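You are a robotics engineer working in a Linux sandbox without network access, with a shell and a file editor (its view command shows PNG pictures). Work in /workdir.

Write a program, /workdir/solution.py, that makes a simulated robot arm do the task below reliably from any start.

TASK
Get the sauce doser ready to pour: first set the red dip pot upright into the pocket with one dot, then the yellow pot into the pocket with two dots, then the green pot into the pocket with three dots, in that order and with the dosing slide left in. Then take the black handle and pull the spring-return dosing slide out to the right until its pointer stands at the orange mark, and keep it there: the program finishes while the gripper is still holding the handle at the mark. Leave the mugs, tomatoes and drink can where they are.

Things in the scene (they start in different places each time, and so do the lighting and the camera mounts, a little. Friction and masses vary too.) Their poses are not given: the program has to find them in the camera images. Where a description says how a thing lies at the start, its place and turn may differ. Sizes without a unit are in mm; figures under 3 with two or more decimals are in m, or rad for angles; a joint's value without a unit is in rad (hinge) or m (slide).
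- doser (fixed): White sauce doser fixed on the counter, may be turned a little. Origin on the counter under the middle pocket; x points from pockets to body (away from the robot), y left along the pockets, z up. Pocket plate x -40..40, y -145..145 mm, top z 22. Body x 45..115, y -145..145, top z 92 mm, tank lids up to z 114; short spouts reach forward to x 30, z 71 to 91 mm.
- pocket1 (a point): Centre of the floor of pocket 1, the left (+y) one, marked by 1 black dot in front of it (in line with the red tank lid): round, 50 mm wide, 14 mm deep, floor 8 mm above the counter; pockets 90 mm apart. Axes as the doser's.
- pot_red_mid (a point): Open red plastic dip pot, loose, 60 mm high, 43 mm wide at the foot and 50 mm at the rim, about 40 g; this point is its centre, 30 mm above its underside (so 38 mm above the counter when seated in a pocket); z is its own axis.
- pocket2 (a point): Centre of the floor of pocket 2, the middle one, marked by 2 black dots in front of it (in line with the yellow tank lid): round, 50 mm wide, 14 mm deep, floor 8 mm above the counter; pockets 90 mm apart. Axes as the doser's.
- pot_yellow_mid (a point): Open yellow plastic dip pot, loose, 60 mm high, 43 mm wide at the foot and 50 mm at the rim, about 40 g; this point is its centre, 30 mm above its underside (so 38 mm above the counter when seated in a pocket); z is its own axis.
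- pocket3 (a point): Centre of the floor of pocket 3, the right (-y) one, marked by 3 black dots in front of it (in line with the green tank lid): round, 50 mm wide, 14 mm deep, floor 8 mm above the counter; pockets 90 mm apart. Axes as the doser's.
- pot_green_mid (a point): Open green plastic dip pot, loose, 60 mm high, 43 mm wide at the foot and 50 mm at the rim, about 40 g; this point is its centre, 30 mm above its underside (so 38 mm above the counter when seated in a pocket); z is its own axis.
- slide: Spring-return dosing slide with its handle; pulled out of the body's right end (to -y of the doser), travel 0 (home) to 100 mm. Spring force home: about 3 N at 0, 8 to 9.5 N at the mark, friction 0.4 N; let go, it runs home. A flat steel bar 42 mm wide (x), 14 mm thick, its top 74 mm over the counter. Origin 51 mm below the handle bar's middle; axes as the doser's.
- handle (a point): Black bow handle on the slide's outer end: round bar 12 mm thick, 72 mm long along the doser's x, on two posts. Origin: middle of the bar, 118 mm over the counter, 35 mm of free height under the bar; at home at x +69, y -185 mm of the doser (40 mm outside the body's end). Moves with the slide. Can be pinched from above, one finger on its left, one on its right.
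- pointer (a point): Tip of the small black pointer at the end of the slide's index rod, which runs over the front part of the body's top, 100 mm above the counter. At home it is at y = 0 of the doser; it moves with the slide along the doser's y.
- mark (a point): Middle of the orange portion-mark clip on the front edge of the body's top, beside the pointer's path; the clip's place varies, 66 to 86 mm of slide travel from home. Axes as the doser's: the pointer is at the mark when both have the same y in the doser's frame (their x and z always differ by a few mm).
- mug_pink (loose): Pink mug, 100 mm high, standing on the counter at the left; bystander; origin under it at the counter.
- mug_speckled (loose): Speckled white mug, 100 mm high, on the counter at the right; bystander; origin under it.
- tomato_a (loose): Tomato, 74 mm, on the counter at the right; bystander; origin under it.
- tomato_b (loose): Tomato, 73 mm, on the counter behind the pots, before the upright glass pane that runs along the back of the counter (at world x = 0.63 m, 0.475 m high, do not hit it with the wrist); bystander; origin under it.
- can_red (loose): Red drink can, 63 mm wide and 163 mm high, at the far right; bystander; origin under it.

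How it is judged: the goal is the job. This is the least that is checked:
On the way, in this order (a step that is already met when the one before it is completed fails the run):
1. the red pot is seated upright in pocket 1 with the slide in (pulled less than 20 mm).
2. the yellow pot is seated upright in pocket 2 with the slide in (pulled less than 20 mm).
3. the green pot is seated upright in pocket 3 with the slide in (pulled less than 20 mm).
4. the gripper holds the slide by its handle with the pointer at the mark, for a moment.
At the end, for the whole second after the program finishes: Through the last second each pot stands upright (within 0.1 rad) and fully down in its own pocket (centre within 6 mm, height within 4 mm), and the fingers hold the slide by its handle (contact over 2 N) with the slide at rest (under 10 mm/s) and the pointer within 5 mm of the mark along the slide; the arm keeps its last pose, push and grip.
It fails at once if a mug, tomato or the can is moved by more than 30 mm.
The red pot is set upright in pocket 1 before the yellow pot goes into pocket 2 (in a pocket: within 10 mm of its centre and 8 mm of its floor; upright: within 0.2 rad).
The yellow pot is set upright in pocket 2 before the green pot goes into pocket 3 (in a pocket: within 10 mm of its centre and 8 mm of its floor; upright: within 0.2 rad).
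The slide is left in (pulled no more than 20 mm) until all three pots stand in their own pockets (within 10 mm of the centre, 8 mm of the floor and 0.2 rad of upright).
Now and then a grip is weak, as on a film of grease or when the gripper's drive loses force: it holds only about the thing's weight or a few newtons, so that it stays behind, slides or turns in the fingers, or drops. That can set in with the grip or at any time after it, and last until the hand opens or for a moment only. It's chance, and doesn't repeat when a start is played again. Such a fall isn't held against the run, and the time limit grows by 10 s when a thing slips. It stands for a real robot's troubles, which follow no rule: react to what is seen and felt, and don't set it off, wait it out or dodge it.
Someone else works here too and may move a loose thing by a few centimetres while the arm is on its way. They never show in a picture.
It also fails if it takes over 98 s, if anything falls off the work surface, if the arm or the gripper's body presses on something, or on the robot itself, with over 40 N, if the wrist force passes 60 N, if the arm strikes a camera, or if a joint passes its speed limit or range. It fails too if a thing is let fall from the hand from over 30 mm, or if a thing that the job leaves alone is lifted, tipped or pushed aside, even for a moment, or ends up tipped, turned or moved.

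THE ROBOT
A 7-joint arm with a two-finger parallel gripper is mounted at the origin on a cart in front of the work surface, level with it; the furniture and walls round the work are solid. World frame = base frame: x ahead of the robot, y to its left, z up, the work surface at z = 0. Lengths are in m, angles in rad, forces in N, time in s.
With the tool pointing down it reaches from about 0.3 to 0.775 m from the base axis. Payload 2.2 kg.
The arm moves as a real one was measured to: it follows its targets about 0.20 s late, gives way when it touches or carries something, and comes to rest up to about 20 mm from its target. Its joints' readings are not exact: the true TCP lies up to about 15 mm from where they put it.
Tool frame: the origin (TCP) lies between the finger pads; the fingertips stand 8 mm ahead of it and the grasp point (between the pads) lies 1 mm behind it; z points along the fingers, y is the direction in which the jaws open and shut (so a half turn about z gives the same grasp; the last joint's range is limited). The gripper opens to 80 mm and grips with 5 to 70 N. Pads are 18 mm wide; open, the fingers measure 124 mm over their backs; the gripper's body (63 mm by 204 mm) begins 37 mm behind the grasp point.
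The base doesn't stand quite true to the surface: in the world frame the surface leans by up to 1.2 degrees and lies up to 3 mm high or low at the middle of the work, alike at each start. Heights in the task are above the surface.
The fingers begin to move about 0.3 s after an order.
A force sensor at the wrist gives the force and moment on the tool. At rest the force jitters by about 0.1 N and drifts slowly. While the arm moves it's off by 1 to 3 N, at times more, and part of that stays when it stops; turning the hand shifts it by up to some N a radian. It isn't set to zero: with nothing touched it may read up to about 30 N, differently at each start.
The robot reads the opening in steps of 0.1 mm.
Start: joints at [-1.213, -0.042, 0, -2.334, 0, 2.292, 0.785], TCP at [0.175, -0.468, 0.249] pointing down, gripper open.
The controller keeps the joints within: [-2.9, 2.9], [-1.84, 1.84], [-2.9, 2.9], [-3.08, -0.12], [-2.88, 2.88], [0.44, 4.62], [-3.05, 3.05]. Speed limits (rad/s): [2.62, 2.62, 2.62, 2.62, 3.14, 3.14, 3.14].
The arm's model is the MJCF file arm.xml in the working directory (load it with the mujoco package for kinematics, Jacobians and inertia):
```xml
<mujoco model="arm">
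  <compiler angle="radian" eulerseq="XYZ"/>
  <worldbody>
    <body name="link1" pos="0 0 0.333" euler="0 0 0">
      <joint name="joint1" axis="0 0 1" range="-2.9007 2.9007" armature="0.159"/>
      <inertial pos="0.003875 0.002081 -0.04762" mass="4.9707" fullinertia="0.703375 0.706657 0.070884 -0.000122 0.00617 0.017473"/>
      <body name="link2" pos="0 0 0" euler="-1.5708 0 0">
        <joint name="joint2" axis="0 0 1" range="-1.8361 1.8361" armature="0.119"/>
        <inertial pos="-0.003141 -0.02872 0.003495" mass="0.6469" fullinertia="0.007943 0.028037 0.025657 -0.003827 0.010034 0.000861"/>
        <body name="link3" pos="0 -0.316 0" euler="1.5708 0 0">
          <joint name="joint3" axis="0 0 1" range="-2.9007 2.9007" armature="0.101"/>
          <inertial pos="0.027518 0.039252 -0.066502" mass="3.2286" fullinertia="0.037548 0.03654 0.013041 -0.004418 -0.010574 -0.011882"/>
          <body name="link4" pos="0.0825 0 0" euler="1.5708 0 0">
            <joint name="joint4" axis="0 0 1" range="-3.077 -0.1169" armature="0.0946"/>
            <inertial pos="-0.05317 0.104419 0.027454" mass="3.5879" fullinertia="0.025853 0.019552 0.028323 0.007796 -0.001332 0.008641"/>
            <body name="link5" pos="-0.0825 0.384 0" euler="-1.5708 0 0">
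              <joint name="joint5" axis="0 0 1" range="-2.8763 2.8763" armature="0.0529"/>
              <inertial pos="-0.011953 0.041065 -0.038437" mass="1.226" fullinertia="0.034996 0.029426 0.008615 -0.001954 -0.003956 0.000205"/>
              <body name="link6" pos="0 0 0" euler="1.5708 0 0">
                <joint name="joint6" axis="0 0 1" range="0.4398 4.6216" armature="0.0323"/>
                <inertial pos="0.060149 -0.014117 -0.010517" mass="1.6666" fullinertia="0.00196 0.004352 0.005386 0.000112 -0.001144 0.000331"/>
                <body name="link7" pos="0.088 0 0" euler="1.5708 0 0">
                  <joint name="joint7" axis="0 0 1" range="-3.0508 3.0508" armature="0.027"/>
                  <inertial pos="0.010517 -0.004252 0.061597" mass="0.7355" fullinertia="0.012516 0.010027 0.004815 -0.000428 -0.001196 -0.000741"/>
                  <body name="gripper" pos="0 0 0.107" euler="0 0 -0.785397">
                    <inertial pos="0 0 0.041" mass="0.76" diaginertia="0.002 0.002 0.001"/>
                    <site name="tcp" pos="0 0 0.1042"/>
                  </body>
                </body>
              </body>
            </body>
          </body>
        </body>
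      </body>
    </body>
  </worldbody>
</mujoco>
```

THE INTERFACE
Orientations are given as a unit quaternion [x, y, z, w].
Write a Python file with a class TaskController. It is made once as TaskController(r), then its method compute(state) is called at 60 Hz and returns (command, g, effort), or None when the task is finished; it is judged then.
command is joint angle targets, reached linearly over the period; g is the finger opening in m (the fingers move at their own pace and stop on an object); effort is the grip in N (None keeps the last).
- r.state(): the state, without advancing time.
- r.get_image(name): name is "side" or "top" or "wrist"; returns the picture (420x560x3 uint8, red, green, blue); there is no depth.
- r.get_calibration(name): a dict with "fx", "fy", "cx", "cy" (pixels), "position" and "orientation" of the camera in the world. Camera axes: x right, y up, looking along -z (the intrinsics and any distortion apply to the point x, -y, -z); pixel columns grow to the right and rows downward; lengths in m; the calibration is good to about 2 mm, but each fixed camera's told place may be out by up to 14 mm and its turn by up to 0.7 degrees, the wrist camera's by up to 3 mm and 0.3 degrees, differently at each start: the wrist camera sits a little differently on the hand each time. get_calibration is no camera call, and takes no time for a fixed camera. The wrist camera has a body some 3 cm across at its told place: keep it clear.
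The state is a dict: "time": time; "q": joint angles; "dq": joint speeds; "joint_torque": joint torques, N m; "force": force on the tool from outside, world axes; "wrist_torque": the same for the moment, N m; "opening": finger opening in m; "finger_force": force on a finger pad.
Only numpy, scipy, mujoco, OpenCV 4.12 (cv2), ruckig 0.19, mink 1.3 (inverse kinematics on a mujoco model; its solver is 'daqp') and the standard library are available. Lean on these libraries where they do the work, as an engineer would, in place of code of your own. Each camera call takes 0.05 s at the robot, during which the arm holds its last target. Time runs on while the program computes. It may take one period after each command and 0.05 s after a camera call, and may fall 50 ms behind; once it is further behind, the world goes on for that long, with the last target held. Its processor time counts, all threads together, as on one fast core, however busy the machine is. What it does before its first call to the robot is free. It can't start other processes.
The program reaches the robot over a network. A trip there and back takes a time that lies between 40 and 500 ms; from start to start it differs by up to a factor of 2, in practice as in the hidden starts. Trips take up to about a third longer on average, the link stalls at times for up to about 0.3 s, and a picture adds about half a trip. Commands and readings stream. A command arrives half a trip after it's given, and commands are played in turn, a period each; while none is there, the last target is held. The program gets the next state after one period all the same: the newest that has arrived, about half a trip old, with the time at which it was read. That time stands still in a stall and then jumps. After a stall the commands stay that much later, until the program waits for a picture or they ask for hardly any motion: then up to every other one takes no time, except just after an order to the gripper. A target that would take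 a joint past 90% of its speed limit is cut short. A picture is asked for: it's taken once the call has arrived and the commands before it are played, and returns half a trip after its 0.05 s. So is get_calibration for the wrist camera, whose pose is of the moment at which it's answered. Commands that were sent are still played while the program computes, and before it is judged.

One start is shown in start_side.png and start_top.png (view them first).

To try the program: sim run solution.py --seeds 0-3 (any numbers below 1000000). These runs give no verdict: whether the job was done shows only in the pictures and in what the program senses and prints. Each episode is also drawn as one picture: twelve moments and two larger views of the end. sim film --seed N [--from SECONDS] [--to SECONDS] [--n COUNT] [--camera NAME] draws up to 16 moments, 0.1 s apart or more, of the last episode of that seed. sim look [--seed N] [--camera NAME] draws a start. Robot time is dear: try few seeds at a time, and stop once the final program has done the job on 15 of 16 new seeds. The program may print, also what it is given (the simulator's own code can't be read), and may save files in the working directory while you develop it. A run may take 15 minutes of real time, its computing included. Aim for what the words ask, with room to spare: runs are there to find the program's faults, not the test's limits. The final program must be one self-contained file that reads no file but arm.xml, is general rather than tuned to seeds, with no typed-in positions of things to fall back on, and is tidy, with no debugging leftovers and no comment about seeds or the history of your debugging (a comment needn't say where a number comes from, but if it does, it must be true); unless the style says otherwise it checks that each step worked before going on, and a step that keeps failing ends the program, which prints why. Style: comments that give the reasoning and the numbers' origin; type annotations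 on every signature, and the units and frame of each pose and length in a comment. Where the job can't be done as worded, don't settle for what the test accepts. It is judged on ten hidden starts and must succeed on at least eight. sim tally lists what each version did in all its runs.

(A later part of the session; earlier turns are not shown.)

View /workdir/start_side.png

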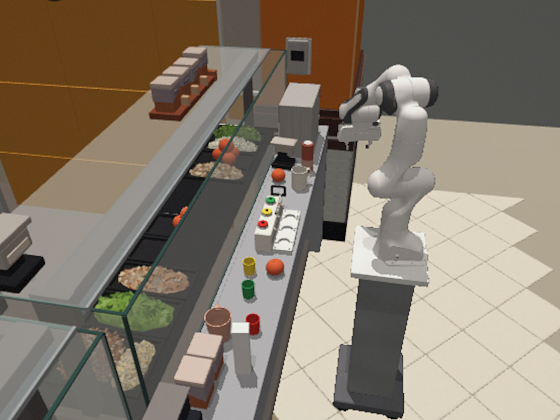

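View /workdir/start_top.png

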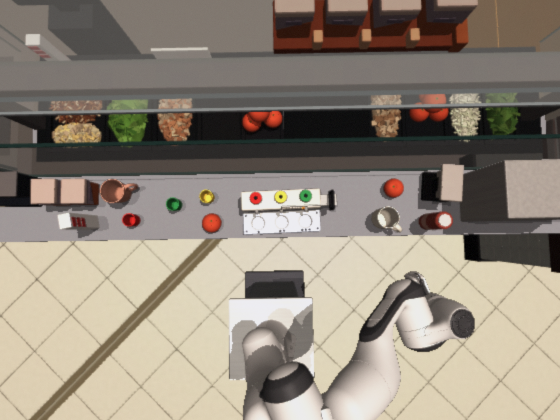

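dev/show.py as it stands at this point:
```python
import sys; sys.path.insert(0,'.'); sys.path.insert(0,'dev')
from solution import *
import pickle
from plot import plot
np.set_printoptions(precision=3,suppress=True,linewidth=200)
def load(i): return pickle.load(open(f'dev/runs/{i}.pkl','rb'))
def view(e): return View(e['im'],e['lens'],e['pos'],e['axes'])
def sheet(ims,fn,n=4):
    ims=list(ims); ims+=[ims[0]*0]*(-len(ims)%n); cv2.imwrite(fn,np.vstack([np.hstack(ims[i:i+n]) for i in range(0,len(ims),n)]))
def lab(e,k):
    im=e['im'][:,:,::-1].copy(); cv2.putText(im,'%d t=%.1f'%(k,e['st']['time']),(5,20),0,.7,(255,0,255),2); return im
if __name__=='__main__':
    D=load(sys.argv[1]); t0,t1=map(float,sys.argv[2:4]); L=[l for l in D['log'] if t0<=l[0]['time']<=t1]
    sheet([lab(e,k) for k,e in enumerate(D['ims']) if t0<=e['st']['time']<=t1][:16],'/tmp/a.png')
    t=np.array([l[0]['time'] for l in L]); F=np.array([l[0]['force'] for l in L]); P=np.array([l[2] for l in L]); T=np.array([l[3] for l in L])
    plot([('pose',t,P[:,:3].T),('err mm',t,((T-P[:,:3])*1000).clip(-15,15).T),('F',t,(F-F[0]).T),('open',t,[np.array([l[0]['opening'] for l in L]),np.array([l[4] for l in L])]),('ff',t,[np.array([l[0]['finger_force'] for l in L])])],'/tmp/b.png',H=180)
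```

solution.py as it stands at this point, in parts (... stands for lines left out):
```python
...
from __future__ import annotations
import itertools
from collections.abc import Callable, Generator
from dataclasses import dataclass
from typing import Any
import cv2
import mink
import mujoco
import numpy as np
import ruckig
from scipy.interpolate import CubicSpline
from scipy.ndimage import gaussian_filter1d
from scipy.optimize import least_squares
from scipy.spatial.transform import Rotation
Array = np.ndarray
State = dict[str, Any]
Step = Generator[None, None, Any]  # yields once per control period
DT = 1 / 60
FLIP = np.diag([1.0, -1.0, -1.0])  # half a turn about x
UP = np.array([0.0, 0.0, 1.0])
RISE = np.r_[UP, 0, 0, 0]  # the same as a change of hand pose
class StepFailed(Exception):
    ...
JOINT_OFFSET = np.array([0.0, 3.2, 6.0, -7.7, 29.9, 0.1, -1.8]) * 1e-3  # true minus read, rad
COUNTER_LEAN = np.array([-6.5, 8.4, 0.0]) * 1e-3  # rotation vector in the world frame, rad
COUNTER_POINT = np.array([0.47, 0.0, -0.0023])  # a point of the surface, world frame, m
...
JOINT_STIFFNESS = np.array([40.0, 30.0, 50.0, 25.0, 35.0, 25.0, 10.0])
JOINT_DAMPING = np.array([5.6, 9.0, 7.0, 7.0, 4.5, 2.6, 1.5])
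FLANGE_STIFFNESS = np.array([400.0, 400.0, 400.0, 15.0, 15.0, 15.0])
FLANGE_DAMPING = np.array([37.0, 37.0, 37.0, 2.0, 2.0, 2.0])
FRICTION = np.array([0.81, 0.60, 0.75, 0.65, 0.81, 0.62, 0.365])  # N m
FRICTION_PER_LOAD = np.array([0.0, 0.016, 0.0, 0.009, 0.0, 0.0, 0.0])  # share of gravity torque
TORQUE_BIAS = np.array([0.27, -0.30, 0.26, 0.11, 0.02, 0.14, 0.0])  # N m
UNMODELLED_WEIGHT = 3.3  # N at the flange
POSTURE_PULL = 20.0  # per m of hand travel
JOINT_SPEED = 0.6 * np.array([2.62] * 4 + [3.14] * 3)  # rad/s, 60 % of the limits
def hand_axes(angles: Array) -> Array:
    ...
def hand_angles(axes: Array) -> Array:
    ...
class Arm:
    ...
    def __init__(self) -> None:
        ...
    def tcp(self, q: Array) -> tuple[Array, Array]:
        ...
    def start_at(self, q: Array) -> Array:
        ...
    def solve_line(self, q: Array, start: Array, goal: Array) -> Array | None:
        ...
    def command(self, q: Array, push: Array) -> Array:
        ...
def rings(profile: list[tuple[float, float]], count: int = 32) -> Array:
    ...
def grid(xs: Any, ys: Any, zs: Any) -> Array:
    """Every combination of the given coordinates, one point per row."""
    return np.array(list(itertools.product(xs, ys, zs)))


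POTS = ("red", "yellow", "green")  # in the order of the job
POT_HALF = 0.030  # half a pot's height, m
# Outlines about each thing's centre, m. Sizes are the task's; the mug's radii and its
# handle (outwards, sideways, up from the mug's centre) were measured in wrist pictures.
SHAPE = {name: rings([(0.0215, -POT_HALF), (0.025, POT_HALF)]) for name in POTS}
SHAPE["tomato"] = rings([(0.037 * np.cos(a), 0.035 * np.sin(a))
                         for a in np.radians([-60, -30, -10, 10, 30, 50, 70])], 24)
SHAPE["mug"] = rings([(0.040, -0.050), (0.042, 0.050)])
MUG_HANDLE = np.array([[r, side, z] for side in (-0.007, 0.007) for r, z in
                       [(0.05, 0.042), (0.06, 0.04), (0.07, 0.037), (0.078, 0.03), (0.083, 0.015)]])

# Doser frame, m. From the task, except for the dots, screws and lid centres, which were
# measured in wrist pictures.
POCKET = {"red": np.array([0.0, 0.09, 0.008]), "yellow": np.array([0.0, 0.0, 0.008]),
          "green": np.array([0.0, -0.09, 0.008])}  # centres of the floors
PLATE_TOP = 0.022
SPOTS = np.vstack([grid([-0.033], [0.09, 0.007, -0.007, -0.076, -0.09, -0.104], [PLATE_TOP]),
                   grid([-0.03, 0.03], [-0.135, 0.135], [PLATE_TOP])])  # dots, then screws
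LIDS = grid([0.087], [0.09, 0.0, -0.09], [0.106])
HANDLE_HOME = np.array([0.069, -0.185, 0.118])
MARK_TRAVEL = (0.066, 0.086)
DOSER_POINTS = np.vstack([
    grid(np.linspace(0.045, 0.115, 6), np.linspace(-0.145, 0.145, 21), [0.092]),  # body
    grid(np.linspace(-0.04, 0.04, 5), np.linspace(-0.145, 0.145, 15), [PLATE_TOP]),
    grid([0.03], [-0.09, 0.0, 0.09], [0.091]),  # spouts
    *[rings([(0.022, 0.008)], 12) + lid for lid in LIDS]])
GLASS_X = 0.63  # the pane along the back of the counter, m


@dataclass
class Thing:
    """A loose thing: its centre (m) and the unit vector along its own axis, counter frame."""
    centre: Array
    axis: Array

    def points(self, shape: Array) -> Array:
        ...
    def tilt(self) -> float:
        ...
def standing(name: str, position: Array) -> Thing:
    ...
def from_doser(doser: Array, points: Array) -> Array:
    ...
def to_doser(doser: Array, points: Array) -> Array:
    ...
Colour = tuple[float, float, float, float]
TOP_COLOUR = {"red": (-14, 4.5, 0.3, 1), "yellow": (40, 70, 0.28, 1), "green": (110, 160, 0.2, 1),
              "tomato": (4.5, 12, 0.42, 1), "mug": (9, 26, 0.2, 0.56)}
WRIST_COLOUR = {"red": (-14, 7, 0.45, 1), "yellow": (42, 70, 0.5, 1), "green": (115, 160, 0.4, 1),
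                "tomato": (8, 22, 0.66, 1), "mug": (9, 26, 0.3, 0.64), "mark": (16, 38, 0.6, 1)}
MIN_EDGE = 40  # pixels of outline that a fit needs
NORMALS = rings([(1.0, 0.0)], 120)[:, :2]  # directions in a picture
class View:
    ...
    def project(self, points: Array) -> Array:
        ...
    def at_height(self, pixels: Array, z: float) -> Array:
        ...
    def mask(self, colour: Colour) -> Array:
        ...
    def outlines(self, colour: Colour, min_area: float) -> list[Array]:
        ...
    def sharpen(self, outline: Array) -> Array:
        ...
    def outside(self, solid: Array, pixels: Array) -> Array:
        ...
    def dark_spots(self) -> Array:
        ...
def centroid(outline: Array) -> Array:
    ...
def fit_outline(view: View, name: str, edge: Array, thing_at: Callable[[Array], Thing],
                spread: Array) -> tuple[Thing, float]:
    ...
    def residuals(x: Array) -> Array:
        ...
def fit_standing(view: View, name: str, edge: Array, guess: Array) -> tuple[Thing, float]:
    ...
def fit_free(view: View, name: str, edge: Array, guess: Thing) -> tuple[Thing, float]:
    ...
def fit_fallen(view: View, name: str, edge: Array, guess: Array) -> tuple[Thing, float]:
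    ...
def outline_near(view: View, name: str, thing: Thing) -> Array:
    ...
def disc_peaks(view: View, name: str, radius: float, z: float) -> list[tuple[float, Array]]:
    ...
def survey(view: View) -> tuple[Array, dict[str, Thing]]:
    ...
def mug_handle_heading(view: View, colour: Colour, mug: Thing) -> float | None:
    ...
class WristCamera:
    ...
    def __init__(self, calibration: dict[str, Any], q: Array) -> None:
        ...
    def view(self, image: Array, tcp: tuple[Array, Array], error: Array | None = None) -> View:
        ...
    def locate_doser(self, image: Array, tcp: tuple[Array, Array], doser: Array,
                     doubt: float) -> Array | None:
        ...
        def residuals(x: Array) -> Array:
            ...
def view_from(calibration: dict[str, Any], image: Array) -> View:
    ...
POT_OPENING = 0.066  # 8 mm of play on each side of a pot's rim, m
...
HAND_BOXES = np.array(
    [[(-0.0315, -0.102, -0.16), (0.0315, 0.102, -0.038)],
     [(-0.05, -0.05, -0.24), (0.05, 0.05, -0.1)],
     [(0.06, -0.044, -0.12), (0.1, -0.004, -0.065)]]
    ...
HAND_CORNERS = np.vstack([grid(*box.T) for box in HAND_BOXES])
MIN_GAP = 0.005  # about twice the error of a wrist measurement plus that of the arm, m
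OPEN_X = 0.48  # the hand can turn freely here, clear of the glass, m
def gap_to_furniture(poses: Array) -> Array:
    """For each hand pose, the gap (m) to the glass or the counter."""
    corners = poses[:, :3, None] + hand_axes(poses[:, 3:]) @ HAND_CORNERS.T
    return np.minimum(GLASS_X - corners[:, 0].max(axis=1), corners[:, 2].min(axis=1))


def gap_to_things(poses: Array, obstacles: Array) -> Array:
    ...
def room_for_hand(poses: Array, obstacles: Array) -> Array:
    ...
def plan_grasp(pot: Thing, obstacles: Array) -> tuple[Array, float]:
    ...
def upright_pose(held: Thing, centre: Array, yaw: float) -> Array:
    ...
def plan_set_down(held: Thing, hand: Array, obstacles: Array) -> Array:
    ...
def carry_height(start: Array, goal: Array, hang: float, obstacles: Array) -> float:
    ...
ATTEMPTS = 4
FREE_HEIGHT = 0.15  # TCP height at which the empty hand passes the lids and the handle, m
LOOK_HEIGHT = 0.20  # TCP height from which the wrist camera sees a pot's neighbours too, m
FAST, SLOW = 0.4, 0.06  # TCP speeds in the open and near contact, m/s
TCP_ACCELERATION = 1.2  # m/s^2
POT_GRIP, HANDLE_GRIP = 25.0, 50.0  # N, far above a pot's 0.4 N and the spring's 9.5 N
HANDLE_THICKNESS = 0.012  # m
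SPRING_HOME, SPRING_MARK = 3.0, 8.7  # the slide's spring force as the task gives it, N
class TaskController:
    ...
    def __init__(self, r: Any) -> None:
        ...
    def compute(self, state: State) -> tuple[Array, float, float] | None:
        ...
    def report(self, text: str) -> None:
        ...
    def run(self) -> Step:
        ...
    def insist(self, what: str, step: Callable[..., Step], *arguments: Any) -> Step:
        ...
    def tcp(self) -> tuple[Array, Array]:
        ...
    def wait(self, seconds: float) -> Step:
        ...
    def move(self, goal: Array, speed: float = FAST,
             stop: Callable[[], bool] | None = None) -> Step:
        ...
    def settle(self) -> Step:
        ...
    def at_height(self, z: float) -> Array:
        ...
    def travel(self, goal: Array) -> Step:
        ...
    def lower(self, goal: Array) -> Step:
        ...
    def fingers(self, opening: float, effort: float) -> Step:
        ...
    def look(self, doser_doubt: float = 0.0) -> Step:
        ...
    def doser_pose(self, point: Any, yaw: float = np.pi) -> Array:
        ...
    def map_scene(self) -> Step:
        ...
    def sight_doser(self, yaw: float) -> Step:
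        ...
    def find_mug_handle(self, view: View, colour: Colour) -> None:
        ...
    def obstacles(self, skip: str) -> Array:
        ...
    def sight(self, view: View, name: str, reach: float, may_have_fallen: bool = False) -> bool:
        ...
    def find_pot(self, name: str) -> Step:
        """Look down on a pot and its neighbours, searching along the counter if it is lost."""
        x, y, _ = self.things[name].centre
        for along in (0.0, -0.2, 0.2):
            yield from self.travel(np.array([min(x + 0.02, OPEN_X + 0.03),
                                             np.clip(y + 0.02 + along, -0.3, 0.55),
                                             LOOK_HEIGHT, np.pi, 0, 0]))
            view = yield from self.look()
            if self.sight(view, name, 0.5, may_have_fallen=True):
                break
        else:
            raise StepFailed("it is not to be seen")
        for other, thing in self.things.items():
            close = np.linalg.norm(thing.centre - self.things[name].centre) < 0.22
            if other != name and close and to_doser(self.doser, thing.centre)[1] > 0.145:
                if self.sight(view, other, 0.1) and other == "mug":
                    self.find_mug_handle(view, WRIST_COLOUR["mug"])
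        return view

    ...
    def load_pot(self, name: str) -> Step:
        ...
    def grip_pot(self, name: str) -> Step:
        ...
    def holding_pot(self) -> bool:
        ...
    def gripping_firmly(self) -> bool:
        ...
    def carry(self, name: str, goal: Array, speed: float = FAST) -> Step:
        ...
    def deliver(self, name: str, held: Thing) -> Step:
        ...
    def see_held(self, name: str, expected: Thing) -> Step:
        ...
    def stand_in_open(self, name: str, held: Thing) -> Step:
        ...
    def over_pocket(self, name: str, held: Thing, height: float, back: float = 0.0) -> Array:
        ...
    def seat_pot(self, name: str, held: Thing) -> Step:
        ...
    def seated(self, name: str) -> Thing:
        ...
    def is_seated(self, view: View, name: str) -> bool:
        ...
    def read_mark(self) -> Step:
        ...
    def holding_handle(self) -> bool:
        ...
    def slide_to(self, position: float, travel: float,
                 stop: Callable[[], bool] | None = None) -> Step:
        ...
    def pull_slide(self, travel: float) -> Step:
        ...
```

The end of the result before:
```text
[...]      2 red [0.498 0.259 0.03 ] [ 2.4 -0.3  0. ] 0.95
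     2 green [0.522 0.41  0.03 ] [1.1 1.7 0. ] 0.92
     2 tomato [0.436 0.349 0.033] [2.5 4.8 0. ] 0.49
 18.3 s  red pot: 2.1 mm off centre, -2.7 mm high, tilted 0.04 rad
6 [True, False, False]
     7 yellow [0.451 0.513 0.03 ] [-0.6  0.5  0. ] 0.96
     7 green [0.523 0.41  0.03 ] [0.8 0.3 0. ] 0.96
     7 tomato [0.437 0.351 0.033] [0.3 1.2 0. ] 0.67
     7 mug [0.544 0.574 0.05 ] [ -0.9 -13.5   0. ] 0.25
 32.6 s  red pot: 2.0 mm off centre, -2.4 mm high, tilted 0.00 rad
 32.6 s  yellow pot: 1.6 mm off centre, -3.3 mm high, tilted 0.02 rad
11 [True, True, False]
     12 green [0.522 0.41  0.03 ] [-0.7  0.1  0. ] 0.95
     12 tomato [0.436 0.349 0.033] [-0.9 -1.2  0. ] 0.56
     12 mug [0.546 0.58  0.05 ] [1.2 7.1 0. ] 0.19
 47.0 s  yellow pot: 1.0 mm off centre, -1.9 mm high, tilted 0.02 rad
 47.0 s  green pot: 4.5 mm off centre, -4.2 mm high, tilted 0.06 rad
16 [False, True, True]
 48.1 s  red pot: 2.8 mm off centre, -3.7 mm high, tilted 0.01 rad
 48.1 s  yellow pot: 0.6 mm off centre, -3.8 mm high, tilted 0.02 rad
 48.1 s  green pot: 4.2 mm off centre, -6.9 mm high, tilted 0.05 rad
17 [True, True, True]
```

```bash
cd /workdir; cat > dev/shape.py <<'E'
from show import *
obs={'pot':[],'tomato':[],'mug':[]}
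for i in (7225,2189,6627):
    D=load(i)
    for k,e in enumerate(D['ims']):
        if k<2 or e['st']['opening']<.06: continue
        v=view(e)
        for n in SHAPE:
            t=Thing(*e['things'][n])
            if to_doser(e['doser'],t.centre)[1]<.16: continue
            ed=outline_near(v,n,t)
            if len(ed)>120:
                f,sh=fit_standing(v,n,ed,t.centre)
                if sh>(.85 if n in POTS else .15): obs['pot' if n in POTS else n].append((v,ed[::3],f.centre,e,n))
models={'pot':(lambda g:rings([(g[0],0),(g[1],g[2])]),[.0215,.025,.06]),
 'tomato':(lambda g:rings([(g[0]*np.cos(a)**.9,g[2]+g[1]*np.sin(a)) for a in np.radians([-80,-60,-40,-20,0,20,40,60,80])]),[.037,.033,.033]),
 'mug':(lambda g:rings([(g[0],0),(g[1],g[2])]),[.04,.042,.1])}
out=[]
for n,O in obs.items():
    f,g0=models[n]
    def res(x): return np.concatenate([v.outside(f(x[:3]/1000)+np.r_[p/1000,0],ed)-x[3] for (v,ed,_,_,_),p in zip(O,x[4:].reshape(-1,2))]+[[x[3]*(0 if n=='pot' else 100)],(x[:3]-np.array(g0)*1000)*.3])
    s=least_squares(res,np.r_[np.array(g0)*1000,0,np.concatenate([o[2][:2]*1000 for o in O])],loss='cauchy',f_scale=1,max_nfev=40); print(n,len(O),s.x[:4],np.median(np.abs(s.fun)))
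    for (v,ed,_,e,_),p in list(zip(O,s.x[4:].reshape(-1,2)))[-(8 if n=='mug' else 2):]:
        im=lab(e,0)
        for u in ed: cv2.circle(im,tuple(np.round(u).astype(int)),1,(255,0,255),-1)
        cv2.polylines(im,[cv2.convexHull(v.project(f(s.x[:3]/1000)+np.r_[p/1000,0]).round().astype(np.int32))],True,(255,255,0)); out.append(im)
sheet(out,'/tmp/a.png')
E
python dev/shape.py
```

View /tmp/a.png

```text
pot 19 [22.979 25.566 58.65  -1.145] 0.21708193936953535
tomato 17 [35.808 27.526 35.469 -0.002] 0.5797131167155317
mug 4 [33.374 45.156 96.303  0.   ] 0.31473349336640866
```

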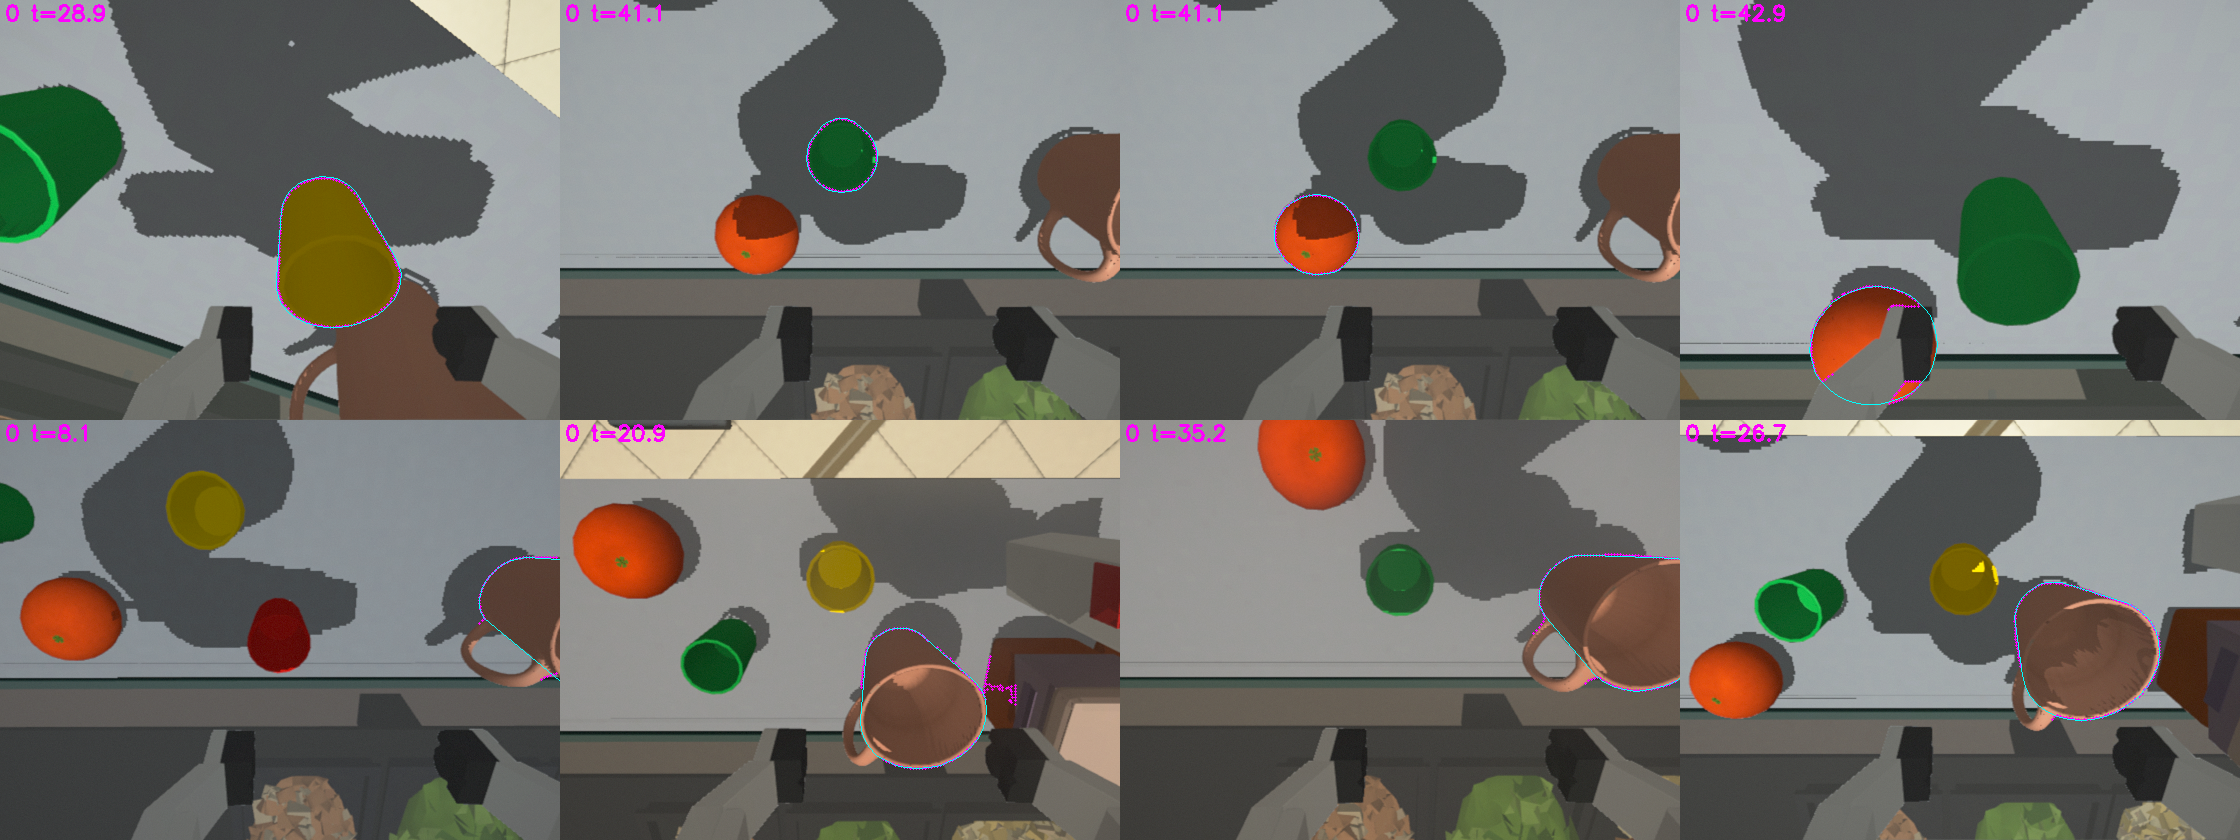

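```bash
cd /workdir; python - <<'E'
s=open('solution.py').read()
s=s.replace('''# Outlines about each thing's centre, m. Sizes are the task's; the mug's radii and its
# handle (outwards, sideways, up from the mug's centre) were measured in wrist pictures.''','''# Outlines about each thing's centre, m. The pots' sizes are the task's; the tomato's, the mug's
# and its handle's (outwards, sideways, up from the mug's centre) come from wrist pictures.''')
s=s.replace('''rings([(0.037 * np.cos(a), 0.035 * np.sin(a))
                         for a in np.radians([-60, -30, -10, 10, 30, 50, 70])], 24)''','''rings([(0.0365 * np.cos(a), 0.032 * np.sin(a))
                         for a in np.radians([-60, -30, -10, 10, 30, 55, 85])], 24)''')
s=s.replace("rings([(0.040, -0.050), (0.042, 0.050)])","rings([(0.033, -0.049), (0.045, 0.049)])")
s=s.replace("GLASS_X = 0.63  # the pane along the back of the counter, m\n","GLASS_X = 0.63  # the pane along the back of the counter, m\nFITTINGS_Y = 0.66  # the counter's tall fixed fittings begin here (seen in wrist pictures), m\n")
s=s.replace('''to the glass or the counter."""''','''to the glass, the fittings or the counter."""''')
s=s.replace("    return np.minimum(GLASS_X - corners[:, 0].max(axis=1), corners[:, 2].min(axis=1))","    return np.min([GLASS_X - corners[:, 0], FITTINGS_Y - corners[:, 1], corners[:, 2]], axis=(0, 2))")
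s=s.replace("-0.3, 0.55)","-0.3, 0.54)")
open('solution.py','w').write(s)
E
cat > dev/shape2.py <<'E'
exec(open('dev/shape.py').read().split('models=')[0])
O=obs['pot']
for w in ((100,100,100,0),(0,0,100,100),(0,0,100,0)):
    f=lambda g:rings([(g[0],0),(g[1],g[2])])
    def res(x): return np.concatenate([v.outside(f(x[:3]/1000)+np.r_[p/1000,0],ed)-x[3] for (v,ed,_,_,_),p in zip(O,x[4:].reshape(-1,2))]+[(x[:4]-[21.5,25,60,0])*w*10])
    s=least_squares(res,np.r_[21.5,25,60,0,np.concatenate([o[2][:2]*1000 for o in O])],loss='soft_l1',f_scale=.5,max_nfev=30); print(s.x[:4],np.median(np.abs(s.fun)))
for v,ed,c,e,n in O:
    ed=outline_near(v,n,Thing(c,UP)); p,sh=fit_free(v,n,ed,Thing(c,UP)); print(n,e['pose'][2].round(2),(p.centre-c)*1000,p.axis,round(sh,2), np.median(v.outside(Thing(c,UP).points(SHAPE[n]),ed)).round(2))
for n in ('tomato','mug'): print([round(fit_standing(v,n,outline_near(v,n,Thing(c,UP)),c)[1],2) for v,ed,c,e,_ in obs[n]])
E
python dev/shape2.py
```

```text
[21.5   25.    60.    -0.422] 0.27670787435585
[21.444 24.681 60.    -0.   ] 0.27094736413313747
[21.898 25.01  60.    -0.58 ] 0.2610529608793579
red 0.2 [ 1.377  0.113 -3.328] [-0.004 -0.003  1.   ] 0.99 -0.46
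yellow 0.2 [ 0.02  -0.676 -3.124] [-0.004 -0.011  1.   ] 0.97 -0.32
red 0.09 [ 0.731  0.149 -0.814] [0.004 0.001 1.   ] 0.95 -0.43
yellow 0.2 [ 0.634  0.01  -2.836] [-0.001  0.002  1.   ] 0.98 -0.44
green 0.2 [ 0.813 -3.113 -3.907] [-0.    -0.001  1.   ] 0.97 -0.6
green 0.2 [ 0.689 -0.019 -3.31 ] [0.004 0.004 1.   ] 0.97 -0.46
red 0.2 [ 0.581 -0.026 -2.893] [0.008 0.001 1.   ] 0.96 -0.36
green 0.2 [ 0.845  1.973 -2.565] [-0.005 -0.014  1.   ] 0.97 -0.37
red 0.09 [ 0.713  0.256 -0.692] [-0.015 -0.006  1.   ] 0.99 -0.23
yellow 0.2 [ 0.535 -0.041 -2.834] [0.007 0.004 1.   ] 0.97 -0.36
green 0.2 [ 1.779 -1.468 -3.272] [-0.003 -0.001  1.   ] 0.97 -0.48
yellow 0.09 [ 0.576  0.319 -0.777] [-0.005 -0.006  1.   ] 1.0 -0.42
green 0.2 [ 0.803  0.008 -3.876] [ 0.008 -0.001  1.   ] 0.96 -0.46
green 0.09 [ 0.751  0.284 -0.763] [-0.014 -0.006  1.   ] 0.99 -0.32
red 0.2 [ 0.624  0.059 -3.081] [ 0.008 -0.001  1.   ] 0.98 -0.38
yellow 0.2 [ 0.552  0.051 -2.627] [ 0.007 -0.002  1.   ] 0.97 -0.31
green 0.2 [ 1.036 -1.822 -3.083] [-0.013 -0.002  1.   ] 0.98 -0.48
yellow 0.09 [ 0.638  0.709 -0.977] [0.001 0.001 1.   ] 0.96 -0.47
green 0.2 [ 0.503 -0.006 -2.578] [0.008 0.001 1.   ] 0.97 -0.3
[0.84, 0.21, 0.73, 0.47, 0.7, 0.35, 0.71, 0.28, 0.81, 0.27, 0.67, 0.49, 0.71, 0.71, 0.78, 0.73, 0.48]
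[0.84, 0.47, 0.83, 0.23]
```

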